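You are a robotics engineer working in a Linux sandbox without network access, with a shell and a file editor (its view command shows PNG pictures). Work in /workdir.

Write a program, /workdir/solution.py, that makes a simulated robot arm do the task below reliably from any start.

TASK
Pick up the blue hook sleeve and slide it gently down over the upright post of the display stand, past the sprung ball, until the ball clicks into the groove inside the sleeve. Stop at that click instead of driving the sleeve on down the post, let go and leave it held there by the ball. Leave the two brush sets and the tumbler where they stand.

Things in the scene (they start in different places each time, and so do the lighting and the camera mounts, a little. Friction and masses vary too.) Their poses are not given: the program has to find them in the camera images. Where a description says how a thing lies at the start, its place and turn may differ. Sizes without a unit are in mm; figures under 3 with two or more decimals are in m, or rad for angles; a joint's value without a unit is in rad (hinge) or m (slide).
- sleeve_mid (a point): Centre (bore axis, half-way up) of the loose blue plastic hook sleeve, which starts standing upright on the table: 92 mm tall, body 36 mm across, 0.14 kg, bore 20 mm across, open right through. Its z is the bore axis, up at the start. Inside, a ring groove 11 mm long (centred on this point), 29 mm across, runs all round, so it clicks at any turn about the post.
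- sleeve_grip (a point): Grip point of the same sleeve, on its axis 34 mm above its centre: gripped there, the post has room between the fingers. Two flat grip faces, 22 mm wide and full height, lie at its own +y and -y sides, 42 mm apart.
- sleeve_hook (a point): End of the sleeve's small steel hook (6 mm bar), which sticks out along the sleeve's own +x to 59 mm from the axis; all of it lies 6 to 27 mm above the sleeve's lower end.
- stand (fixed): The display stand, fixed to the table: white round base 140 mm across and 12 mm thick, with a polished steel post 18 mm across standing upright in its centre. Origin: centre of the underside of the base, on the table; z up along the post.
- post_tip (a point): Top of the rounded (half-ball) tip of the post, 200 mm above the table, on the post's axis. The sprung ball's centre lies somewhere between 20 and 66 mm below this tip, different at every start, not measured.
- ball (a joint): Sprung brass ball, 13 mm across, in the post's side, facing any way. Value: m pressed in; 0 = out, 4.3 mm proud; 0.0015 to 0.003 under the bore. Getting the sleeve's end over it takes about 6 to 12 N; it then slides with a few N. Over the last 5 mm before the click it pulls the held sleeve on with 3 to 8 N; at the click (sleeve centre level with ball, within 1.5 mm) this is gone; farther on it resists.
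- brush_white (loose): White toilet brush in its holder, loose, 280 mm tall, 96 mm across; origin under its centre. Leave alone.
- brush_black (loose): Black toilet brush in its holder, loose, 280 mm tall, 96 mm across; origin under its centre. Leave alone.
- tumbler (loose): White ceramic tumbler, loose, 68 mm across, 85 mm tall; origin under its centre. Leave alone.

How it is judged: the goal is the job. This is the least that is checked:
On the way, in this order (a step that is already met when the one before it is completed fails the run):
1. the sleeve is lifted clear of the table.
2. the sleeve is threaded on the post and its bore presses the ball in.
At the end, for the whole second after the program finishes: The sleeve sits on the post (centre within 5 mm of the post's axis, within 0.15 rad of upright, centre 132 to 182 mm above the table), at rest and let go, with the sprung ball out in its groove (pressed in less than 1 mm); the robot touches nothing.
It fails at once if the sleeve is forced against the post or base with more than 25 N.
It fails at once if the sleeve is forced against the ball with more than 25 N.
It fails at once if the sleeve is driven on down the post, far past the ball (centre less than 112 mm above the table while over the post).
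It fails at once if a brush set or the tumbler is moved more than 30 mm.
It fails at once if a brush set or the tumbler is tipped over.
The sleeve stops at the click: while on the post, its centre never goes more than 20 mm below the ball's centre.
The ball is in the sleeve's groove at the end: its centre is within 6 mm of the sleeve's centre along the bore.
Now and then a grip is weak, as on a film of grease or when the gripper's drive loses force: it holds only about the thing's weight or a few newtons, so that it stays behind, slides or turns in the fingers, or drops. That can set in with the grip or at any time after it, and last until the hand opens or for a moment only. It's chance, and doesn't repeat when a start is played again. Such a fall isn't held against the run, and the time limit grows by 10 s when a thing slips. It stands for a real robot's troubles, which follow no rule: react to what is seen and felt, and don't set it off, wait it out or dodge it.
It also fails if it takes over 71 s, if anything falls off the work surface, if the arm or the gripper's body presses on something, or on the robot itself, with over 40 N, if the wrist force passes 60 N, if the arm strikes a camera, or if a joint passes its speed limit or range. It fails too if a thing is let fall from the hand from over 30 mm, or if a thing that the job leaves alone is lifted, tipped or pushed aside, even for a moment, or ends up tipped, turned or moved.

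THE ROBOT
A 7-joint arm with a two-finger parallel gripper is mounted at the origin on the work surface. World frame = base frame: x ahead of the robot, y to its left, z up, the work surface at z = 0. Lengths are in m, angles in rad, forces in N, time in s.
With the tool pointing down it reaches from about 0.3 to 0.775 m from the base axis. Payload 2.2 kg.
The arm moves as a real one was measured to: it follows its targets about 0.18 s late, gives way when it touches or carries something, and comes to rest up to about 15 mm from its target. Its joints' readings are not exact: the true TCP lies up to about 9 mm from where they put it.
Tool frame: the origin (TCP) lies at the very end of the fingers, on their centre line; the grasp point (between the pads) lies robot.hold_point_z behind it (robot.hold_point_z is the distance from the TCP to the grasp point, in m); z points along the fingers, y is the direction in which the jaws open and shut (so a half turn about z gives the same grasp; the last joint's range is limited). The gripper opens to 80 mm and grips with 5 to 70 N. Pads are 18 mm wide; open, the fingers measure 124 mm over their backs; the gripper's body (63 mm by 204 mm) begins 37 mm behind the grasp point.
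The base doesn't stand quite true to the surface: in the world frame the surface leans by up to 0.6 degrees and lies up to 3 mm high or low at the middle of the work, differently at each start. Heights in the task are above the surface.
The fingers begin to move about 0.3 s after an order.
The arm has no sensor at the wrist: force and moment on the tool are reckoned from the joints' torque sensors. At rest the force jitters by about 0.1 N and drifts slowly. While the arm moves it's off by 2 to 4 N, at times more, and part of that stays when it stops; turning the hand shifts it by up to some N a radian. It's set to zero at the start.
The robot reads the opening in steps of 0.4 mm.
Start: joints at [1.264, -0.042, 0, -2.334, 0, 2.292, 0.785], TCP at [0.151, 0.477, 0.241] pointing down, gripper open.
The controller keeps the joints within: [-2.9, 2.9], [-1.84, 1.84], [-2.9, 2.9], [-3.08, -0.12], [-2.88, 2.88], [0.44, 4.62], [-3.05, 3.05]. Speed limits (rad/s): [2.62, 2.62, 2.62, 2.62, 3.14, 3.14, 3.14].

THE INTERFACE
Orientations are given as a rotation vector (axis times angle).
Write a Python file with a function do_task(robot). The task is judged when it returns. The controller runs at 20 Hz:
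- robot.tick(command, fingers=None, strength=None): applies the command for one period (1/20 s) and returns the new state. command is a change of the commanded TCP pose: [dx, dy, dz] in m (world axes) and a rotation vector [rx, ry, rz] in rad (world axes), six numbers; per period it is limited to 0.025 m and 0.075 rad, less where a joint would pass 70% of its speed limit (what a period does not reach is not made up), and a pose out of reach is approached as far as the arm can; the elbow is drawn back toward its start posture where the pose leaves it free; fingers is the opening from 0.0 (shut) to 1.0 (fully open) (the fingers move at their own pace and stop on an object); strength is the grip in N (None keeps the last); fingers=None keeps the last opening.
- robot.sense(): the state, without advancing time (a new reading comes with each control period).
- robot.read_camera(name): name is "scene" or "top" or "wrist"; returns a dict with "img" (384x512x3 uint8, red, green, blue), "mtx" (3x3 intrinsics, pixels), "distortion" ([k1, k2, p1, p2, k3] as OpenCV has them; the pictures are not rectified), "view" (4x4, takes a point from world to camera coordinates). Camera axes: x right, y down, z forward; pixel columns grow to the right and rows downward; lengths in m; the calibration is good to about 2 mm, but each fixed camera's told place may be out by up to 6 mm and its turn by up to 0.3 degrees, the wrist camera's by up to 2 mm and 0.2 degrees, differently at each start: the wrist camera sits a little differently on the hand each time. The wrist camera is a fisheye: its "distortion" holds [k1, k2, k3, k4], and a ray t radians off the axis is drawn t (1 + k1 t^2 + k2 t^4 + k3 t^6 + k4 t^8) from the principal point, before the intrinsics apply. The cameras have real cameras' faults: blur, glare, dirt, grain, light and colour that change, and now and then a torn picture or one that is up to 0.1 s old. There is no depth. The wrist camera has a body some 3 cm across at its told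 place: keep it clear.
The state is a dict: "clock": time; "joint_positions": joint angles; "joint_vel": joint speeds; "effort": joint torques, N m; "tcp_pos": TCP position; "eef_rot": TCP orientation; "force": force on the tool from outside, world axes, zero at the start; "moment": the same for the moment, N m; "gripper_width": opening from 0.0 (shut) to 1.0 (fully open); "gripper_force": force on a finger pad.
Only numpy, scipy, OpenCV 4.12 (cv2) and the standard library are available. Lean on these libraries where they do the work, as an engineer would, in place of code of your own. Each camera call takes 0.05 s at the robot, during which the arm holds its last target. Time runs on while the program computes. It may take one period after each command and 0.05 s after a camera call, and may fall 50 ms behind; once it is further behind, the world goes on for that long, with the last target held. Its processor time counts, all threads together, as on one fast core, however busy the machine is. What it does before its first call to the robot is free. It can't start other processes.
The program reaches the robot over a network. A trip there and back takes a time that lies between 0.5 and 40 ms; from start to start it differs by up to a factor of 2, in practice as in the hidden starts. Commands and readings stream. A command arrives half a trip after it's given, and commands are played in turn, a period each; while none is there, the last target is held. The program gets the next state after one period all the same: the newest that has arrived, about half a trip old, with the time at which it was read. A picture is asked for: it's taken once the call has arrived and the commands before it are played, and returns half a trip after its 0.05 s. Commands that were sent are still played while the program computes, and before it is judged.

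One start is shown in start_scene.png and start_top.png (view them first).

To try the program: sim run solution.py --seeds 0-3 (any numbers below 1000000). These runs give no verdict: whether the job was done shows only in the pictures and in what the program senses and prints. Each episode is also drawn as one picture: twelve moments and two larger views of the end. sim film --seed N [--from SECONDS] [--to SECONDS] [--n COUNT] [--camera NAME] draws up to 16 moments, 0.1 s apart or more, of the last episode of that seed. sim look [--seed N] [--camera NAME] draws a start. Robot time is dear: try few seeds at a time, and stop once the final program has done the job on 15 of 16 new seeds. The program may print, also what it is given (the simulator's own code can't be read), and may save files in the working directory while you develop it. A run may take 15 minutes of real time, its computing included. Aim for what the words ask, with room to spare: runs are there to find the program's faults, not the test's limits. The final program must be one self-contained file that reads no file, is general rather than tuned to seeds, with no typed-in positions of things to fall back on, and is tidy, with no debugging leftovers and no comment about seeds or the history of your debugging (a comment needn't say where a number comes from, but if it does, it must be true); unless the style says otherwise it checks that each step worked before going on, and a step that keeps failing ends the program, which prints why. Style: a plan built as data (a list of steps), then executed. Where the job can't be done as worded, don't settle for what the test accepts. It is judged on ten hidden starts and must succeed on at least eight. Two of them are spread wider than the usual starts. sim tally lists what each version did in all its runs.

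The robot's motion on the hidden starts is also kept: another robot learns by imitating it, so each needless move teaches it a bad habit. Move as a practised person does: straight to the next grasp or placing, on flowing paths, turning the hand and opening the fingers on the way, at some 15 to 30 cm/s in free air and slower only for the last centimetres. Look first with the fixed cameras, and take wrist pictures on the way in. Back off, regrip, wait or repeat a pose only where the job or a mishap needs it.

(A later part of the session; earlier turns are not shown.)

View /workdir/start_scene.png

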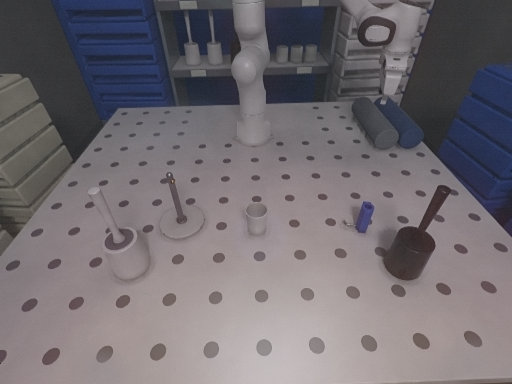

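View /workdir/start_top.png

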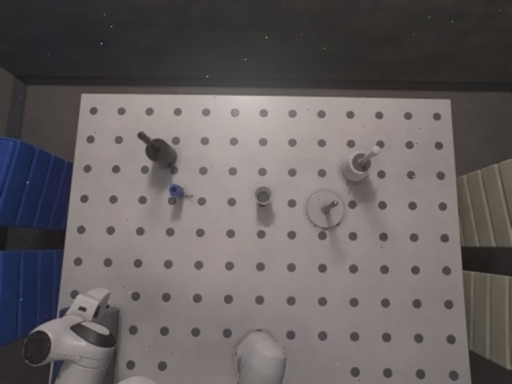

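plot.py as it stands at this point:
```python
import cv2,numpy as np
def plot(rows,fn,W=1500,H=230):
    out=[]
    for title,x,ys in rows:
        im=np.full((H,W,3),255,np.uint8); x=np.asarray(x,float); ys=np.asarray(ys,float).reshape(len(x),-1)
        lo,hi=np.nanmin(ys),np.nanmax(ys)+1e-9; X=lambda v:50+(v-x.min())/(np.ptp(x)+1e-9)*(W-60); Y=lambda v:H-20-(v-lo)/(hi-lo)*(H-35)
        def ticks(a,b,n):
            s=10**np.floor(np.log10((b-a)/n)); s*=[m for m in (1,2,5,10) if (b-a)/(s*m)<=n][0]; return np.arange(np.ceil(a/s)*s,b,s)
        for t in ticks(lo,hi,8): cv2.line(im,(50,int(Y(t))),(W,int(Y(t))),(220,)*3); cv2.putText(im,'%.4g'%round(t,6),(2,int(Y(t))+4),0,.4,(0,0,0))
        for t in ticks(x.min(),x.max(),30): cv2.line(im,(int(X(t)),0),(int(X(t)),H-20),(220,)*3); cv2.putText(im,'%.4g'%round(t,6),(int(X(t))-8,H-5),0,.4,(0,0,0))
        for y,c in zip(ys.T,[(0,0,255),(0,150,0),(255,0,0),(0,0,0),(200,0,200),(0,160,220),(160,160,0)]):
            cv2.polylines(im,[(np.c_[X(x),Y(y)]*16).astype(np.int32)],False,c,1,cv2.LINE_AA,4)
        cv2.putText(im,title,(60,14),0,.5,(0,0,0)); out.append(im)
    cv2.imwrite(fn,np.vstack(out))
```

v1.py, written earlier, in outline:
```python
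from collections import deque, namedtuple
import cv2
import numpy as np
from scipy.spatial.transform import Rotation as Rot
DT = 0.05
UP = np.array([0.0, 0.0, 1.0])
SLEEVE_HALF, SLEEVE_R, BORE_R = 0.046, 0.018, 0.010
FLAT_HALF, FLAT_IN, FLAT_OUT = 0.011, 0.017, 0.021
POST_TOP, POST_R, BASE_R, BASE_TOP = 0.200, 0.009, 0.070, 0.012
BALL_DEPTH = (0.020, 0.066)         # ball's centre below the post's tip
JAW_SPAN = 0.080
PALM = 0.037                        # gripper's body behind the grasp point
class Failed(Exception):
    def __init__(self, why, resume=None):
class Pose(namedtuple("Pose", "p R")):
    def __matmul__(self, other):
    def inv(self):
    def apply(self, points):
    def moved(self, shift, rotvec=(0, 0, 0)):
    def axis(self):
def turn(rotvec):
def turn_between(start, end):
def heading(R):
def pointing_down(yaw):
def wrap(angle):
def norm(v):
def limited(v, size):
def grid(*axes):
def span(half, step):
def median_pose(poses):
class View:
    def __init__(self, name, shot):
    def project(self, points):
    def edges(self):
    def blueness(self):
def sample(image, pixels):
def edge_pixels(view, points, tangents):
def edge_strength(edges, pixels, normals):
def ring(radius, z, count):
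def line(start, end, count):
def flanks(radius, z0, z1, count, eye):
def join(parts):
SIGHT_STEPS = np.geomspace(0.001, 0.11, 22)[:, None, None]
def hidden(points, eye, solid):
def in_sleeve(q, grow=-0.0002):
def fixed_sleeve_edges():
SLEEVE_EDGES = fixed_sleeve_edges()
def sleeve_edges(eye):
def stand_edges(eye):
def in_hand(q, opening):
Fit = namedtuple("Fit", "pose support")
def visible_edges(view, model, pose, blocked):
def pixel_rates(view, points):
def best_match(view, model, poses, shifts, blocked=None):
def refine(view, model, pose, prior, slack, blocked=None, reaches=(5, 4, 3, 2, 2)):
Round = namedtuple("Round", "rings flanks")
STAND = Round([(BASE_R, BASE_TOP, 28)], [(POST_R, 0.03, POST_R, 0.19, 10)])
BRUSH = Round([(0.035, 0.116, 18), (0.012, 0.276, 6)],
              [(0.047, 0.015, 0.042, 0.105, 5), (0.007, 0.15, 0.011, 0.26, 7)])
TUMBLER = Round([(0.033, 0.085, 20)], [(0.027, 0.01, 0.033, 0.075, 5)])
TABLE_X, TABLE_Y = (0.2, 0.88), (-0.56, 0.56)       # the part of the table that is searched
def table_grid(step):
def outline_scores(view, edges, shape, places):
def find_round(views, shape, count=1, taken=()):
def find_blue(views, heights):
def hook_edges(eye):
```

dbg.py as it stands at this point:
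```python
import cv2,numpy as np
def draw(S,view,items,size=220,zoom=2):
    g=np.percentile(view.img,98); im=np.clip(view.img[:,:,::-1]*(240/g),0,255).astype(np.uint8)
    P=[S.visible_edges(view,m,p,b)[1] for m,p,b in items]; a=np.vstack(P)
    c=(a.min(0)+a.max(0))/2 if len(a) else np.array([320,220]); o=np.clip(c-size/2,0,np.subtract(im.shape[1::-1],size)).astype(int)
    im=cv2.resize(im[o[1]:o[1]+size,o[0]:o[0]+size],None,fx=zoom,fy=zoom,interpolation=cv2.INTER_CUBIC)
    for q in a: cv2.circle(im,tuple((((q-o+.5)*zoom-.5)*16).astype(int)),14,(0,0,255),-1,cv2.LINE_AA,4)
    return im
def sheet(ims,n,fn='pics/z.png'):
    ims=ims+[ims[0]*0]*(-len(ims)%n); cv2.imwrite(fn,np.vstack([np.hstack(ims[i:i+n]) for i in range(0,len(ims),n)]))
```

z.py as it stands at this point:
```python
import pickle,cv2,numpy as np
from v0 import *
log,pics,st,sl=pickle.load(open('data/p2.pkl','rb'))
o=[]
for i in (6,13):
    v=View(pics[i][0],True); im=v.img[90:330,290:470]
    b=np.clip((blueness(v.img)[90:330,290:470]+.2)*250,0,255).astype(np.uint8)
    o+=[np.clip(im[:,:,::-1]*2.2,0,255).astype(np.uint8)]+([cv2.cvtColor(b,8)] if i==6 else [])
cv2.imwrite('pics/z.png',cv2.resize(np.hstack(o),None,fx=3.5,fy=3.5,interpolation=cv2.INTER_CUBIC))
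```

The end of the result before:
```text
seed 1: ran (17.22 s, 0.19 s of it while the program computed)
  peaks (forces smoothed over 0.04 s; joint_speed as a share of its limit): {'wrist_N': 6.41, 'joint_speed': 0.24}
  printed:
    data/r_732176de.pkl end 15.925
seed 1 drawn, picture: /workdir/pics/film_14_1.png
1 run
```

```bash
cd /workdir; python3 an.py data/r_732176de.pkl
```

View /workdir/pics/p.png

View /workdir/pics/z.png

View /workdir/pics/film_14_1.png

```text
sleeve 1.450 0.530 [467.4 331.5  41.2] ax[-0.012 -0.002] yaw 0.21 sup 0.80
sleeve 1.758 0.526 [464.5 336.   46.2] ax[-0.012  0.008] yaw 0.16 sup 0.78
sleeve 2.058 0.603 [462.3 337.4  46.5] ax[-0.007  0.013] yaw 0.18 sup 0.83
sleeve 2.367 0.579 [460.9 338.5  47.8] ax[-0.008  0.008] yaw 0.19 sup 0.80
grasp 3.767 0.041 [-0.0023 -0.0008  0.0256]
held 4.117 0.586 [-3.4 -0.6 27. ] ax[-0.015 -0.   ] yaw -0.03 sup 0.82
held 6.217 0.687 [-3.4 -0.6 26.4] ax[0.001 0.002] yaw -0.04 sup 0.88
post 6.217 0.613 [ 416.8 -171.8  196.7] ax[-0.008  0.011] yaw 0.00 sup 0.89
held 6.575 0.725 [-3.5 -0.5 26.4] ax[-0.002  0.004] yaw -0.04 sup 0.87
post 6.575 0.447 [ 418.6 -169.2  196. ] ax[-0.     0.022] yaw -0.00 sup 0.72
held 6.975 0.716 [-3.7 -0.7 26.5] ax[-0.006  0.002] yaw -0.04 sup 0.87
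post 6.975 0.595 [ 418.7 -167.2  196.7] ax[-0.    0.02] yaw -0.00 sup 0.91
held 7.333 0.686 [-3.7 -0.7 25.2] ax[-0.011  0.003] yaw -0.04 sup 0.91
post 7.333 0.597 [ 418.8 -166.7  197. ] ax[-0.001  0.019] yaw -0.00 sup 0.85
held 7.733 0.706 [-3.4 -0.7 26.4] ax[0.001 0.001] yaw -0.04 sup 0.86
post 7.733 0.596 [ 418.7 -166.4  197.3] ax[-0.001  0.017] yaw -0.00 sup 0.90
held 8.542 0.676 [-3.3 -0.8 26.2] ax[ 0.002 -0.001] yaw -0.03 sup 0.93
held 9.392 0.696 [-3.3 -0.8 26.4] ax[ 0.002 -0.   ] yaw -0.04 sup 0.91
held 10.200 0.675 [-3.4 -0.8 26.4] ax[0.002 0.   ] yaw -0.04 sup 0.91
held 11.000 0.677 [-3.6 -0.7 26.4] ax[0.005 0.003] yaw -0.04 sup 0.90
held 11.800 0.677 [-3.7 -0.7 26.9] ax[0.005 0.002] yaw -0.04 sup 0.89
held 12.608 0.670 [-3.7 -0.7 26.4] ax[0.001 0.003] yaw -0.04 sup 0.89
held 13.408 0.666 [-3.7 -0.7 26.6] ax[0.001 0.003] yaw -0.04 sup 0.88
held 14.617 0.471 [-2.8 -4.  24.4] ax[0.017 0.004] yaw -0.00 sup 0.95
```

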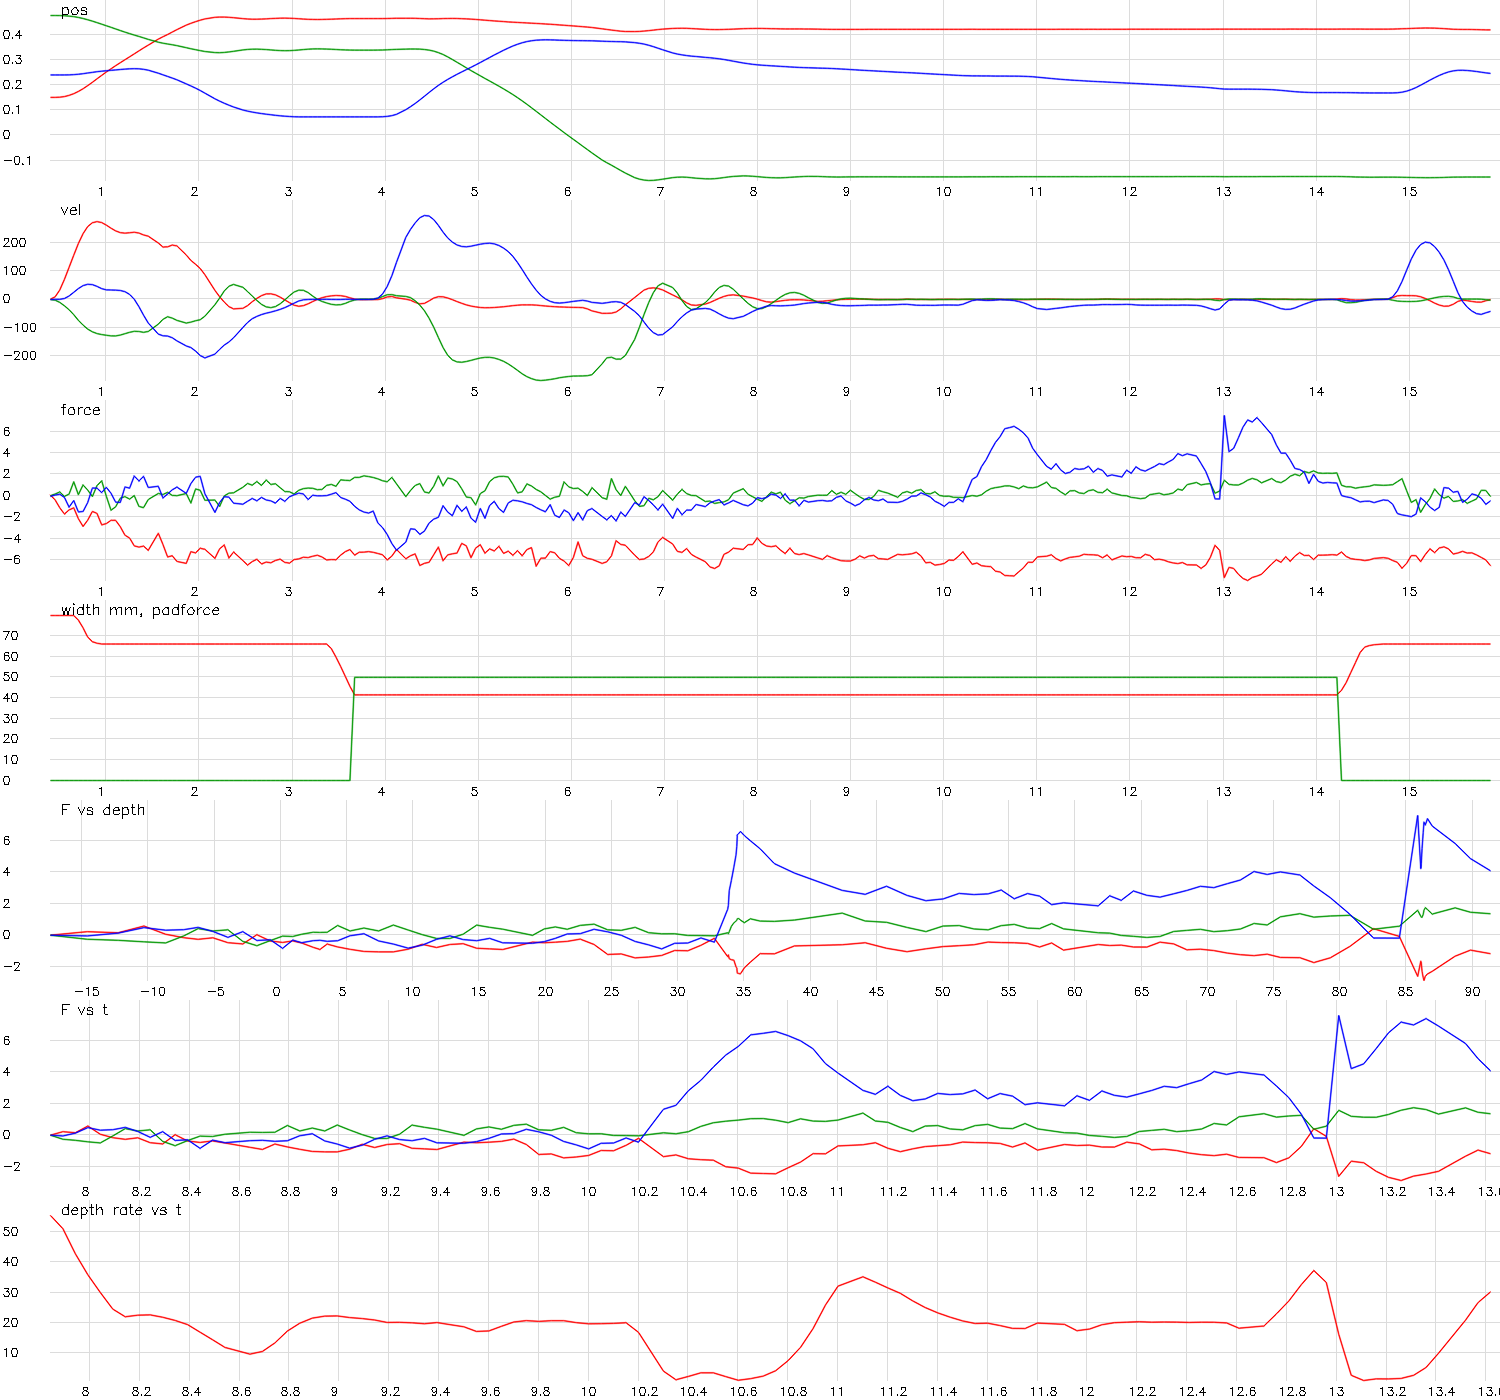

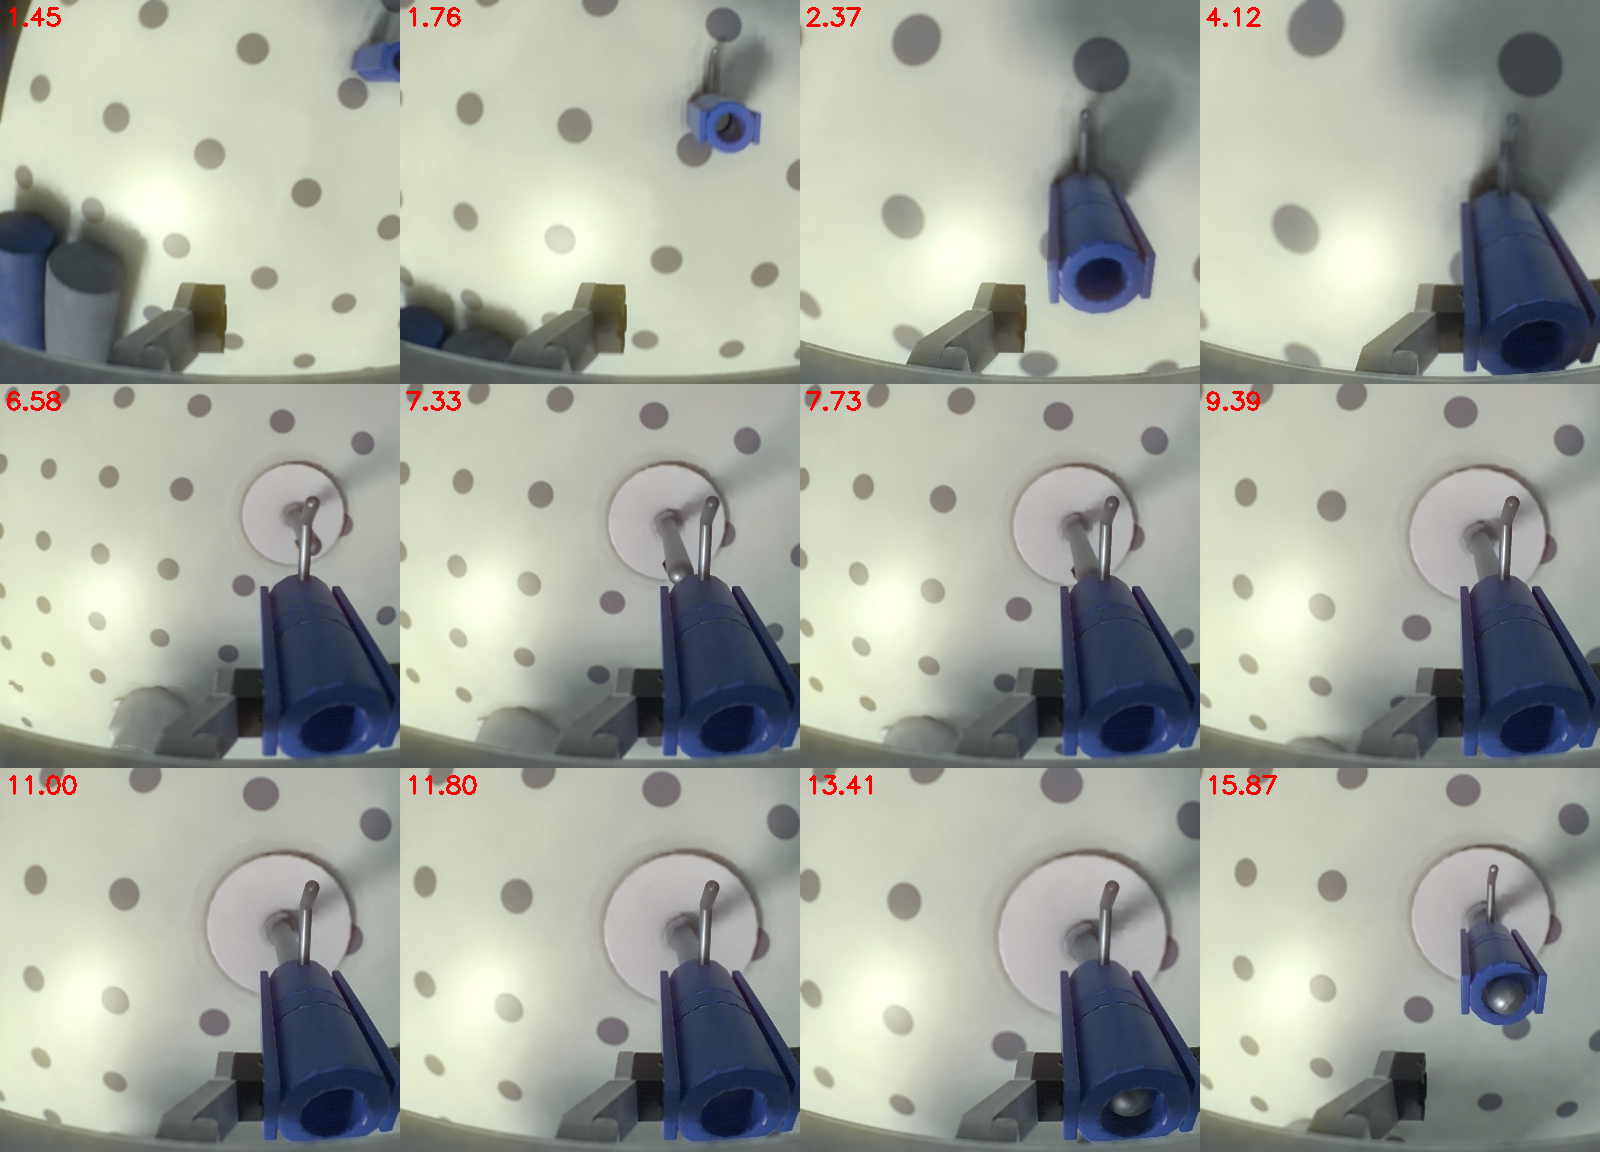

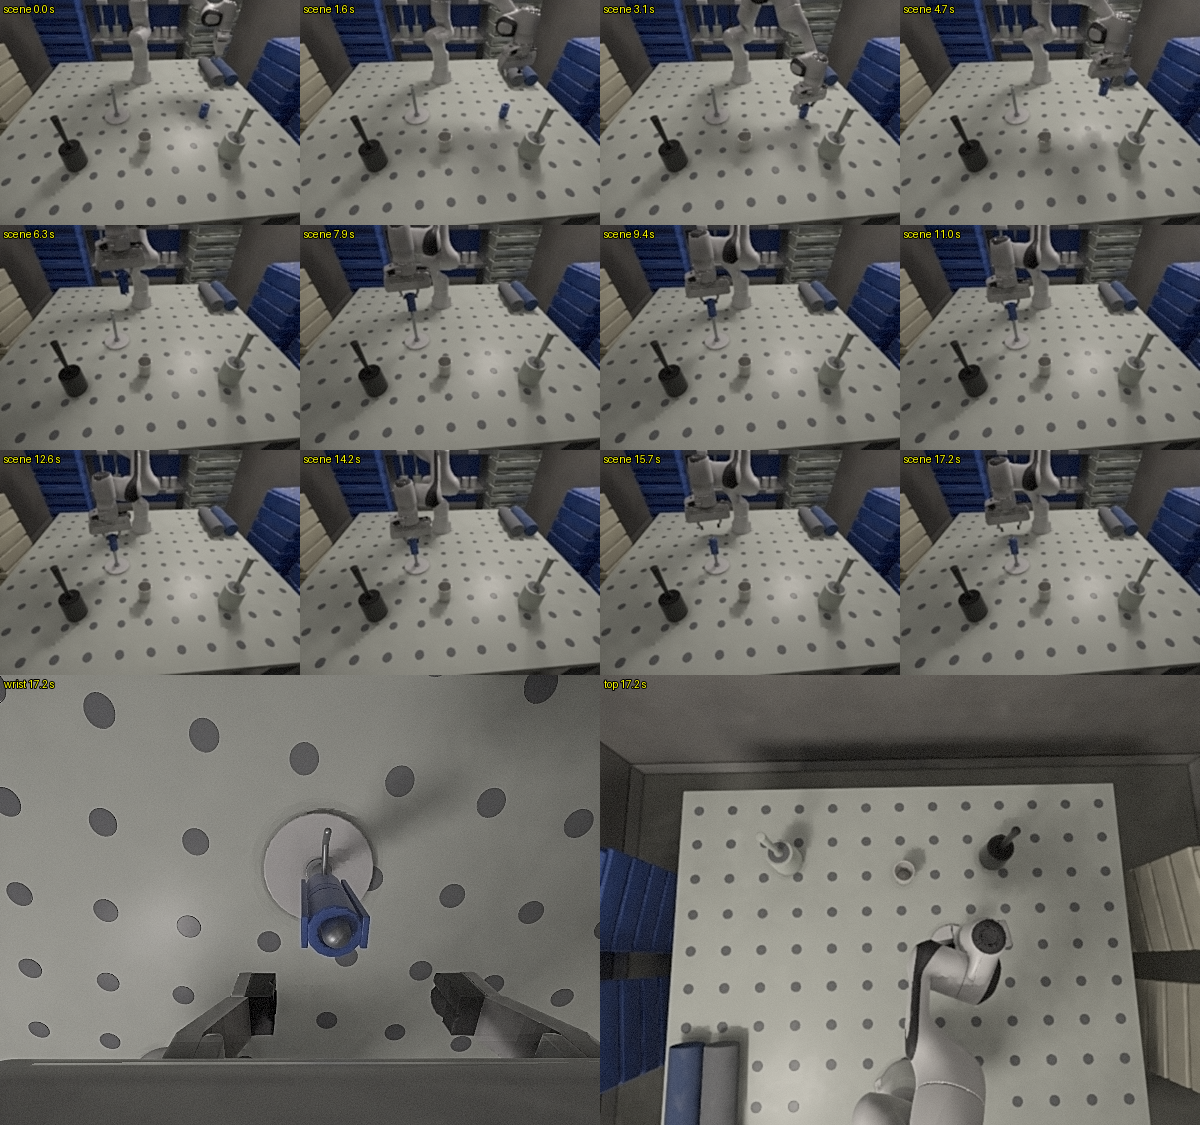

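```bash
cd /workdir; cat > id.py <<'E'
import pickle,numpy as np
from scipy.optimize import least_squares
from plot import plot
L=pickle.load(open('data/r_732176de.pkl','rb'))['tick']
t=np.array([l[0]['clock'] for l in L]); x=np.array([l[0]['tcp_pos'] for l in L]); c=x[0]+np.cumsum([l[1][:3] for l in L],0)
m=t<10; t,x,c=t[m],x[m],c[m]
def sim(p,k):
    w,z,d,fr=p; ts=np.arange(t[0],t[-1],.004); u=np.interp(ts-d,t,c[:,k]); y=x[0,k];v=0;o=[]
    for a in u:
        v+=.004*(w*w*(a-y-fr*np.tanh(v/.003))-2*z*w*v); y+=.004*v; o.append(y)
    return np.interp(t,ts,o)
rows=[]
for k in range(3):
    r=least_squares(lambda p:sim(p,k)-x[:,k],[10,.6,.05,.002],x_scale=[1,.1,.01,.001],diff_step=1e-3); print(r.x,r.fun.std())
    rows.append(('res, delay-res',t,np.c_[r.fun,np.interp(t-.18,t,c[:,k])-x[:,k]]*1e3))
plot(rows,'pics/p.png')
E
python3 id.py
```

```text
[2.60504855e+01 2.06613725e+00 2.94198199e-02 4.98823223e-03] 0.0036675923864750016
[ 1.03563323e+01  6.08395567e-01  8.72524317e-02 -6.92616251e-04] 0.004009061486461094
[ 8.83271018e+00  5.70104344e-01  8.92947130e-02 -2.03793377e-04] 0.002527534158017847
```

```bash
cd /workdir; cat > fk.py <<'E'
import pickle,numpy as np
from v1 import *
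DH=[(0,.333,0),(0,0,-1),(0,.316,1),(.0825,0,1),(-.0825,.384,-1),(0,0,1),(.088,.107,1)]
def fk(q):
    P=Pose(np.zeros(3),np.eye(3))
    for (a,d,al),t in zip(DH,q):
        R=turn([al*np.pi/2,0,0]); P=P@Pose(np.array([a,0,0])+R[:,2]*d,R@turn(UP*t))
    return P
L=pickle.load(open('data/r_732176de.pkl','rb'))
for l in L['tick'][::50]:
    s=l[0]; X=fk(s['joint_positions']).inv()@Pose(s['tcp_pos'],turn(s['eef_rot'])); print(X.p.round(4),Rot.from_matrix(X.R).as_rotvec().round(3),s['joint_positions'].round(2))
# hook shape
import v1 as S
from dbg import *
log,pics,st,sl=pickle.load(open('data/p2.pkl','rb')); ims=[]
def hook(eye): return join([line((0.02,0,-0.037),(0.048,0,-0.037),15),line((0.048,0,-0.037),(0.056,0,-0.022),15)])
for i in (6,8,9,10):
    v=View('wrist',pics[i][0]); p0=Pose(np.array([.464,.336,.046]),turn(UP*.19))
    f0=best_match(v,sleeve_edges,[p0],grid(span(.012,.002),span(.012,.002),[0])); f=refine(v,sleeve_edges,f0.pose,f0.pose,[.01,.01,.01,.012,.012,.05])
    ims.append(draw(S,v,[(hook,f.pose,None)],110,4))
sheet(ims,4)
E
cat p_head.py p_vis.py p_lay.py > v1.py; python3 fk.py
```

View /workdir/pics/z.png

```text
[-0.     -0.      0.1122] [ 0.    -0.    -0.785] [ 1.26 -0.04  0.   -2.34 -0.    2.29  0.79]
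[-0.      0.      0.1122] [ 0.    -0.    -0.785] [ 0.76  0.47 -0.12 -2.13  0.11  2.59  1.15]
[-0.     -0.      0.1122] [ 0.    -0.    -0.785] [ 0.45 -0.34 -0.24 -2.26 -0.08  1.92  0.86]
[-0.     -0.      0.1122] [ 0.     0.    -0.785] [-0.09 -0.23 -0.27 -2.46 -0.1   2.24  0.31]
[-0.     -0.      0.1122] [ 0.     0.    -0.785] [-0.25 -0.16 -0.12 -2.52 -0.04  2.38  0.26]
[-0.     -0.      0.1122] [ 0.     0.    -0.785] [-0.31 -0.04 -0.06 -2.56 -0.02  2.53  0.25]
```

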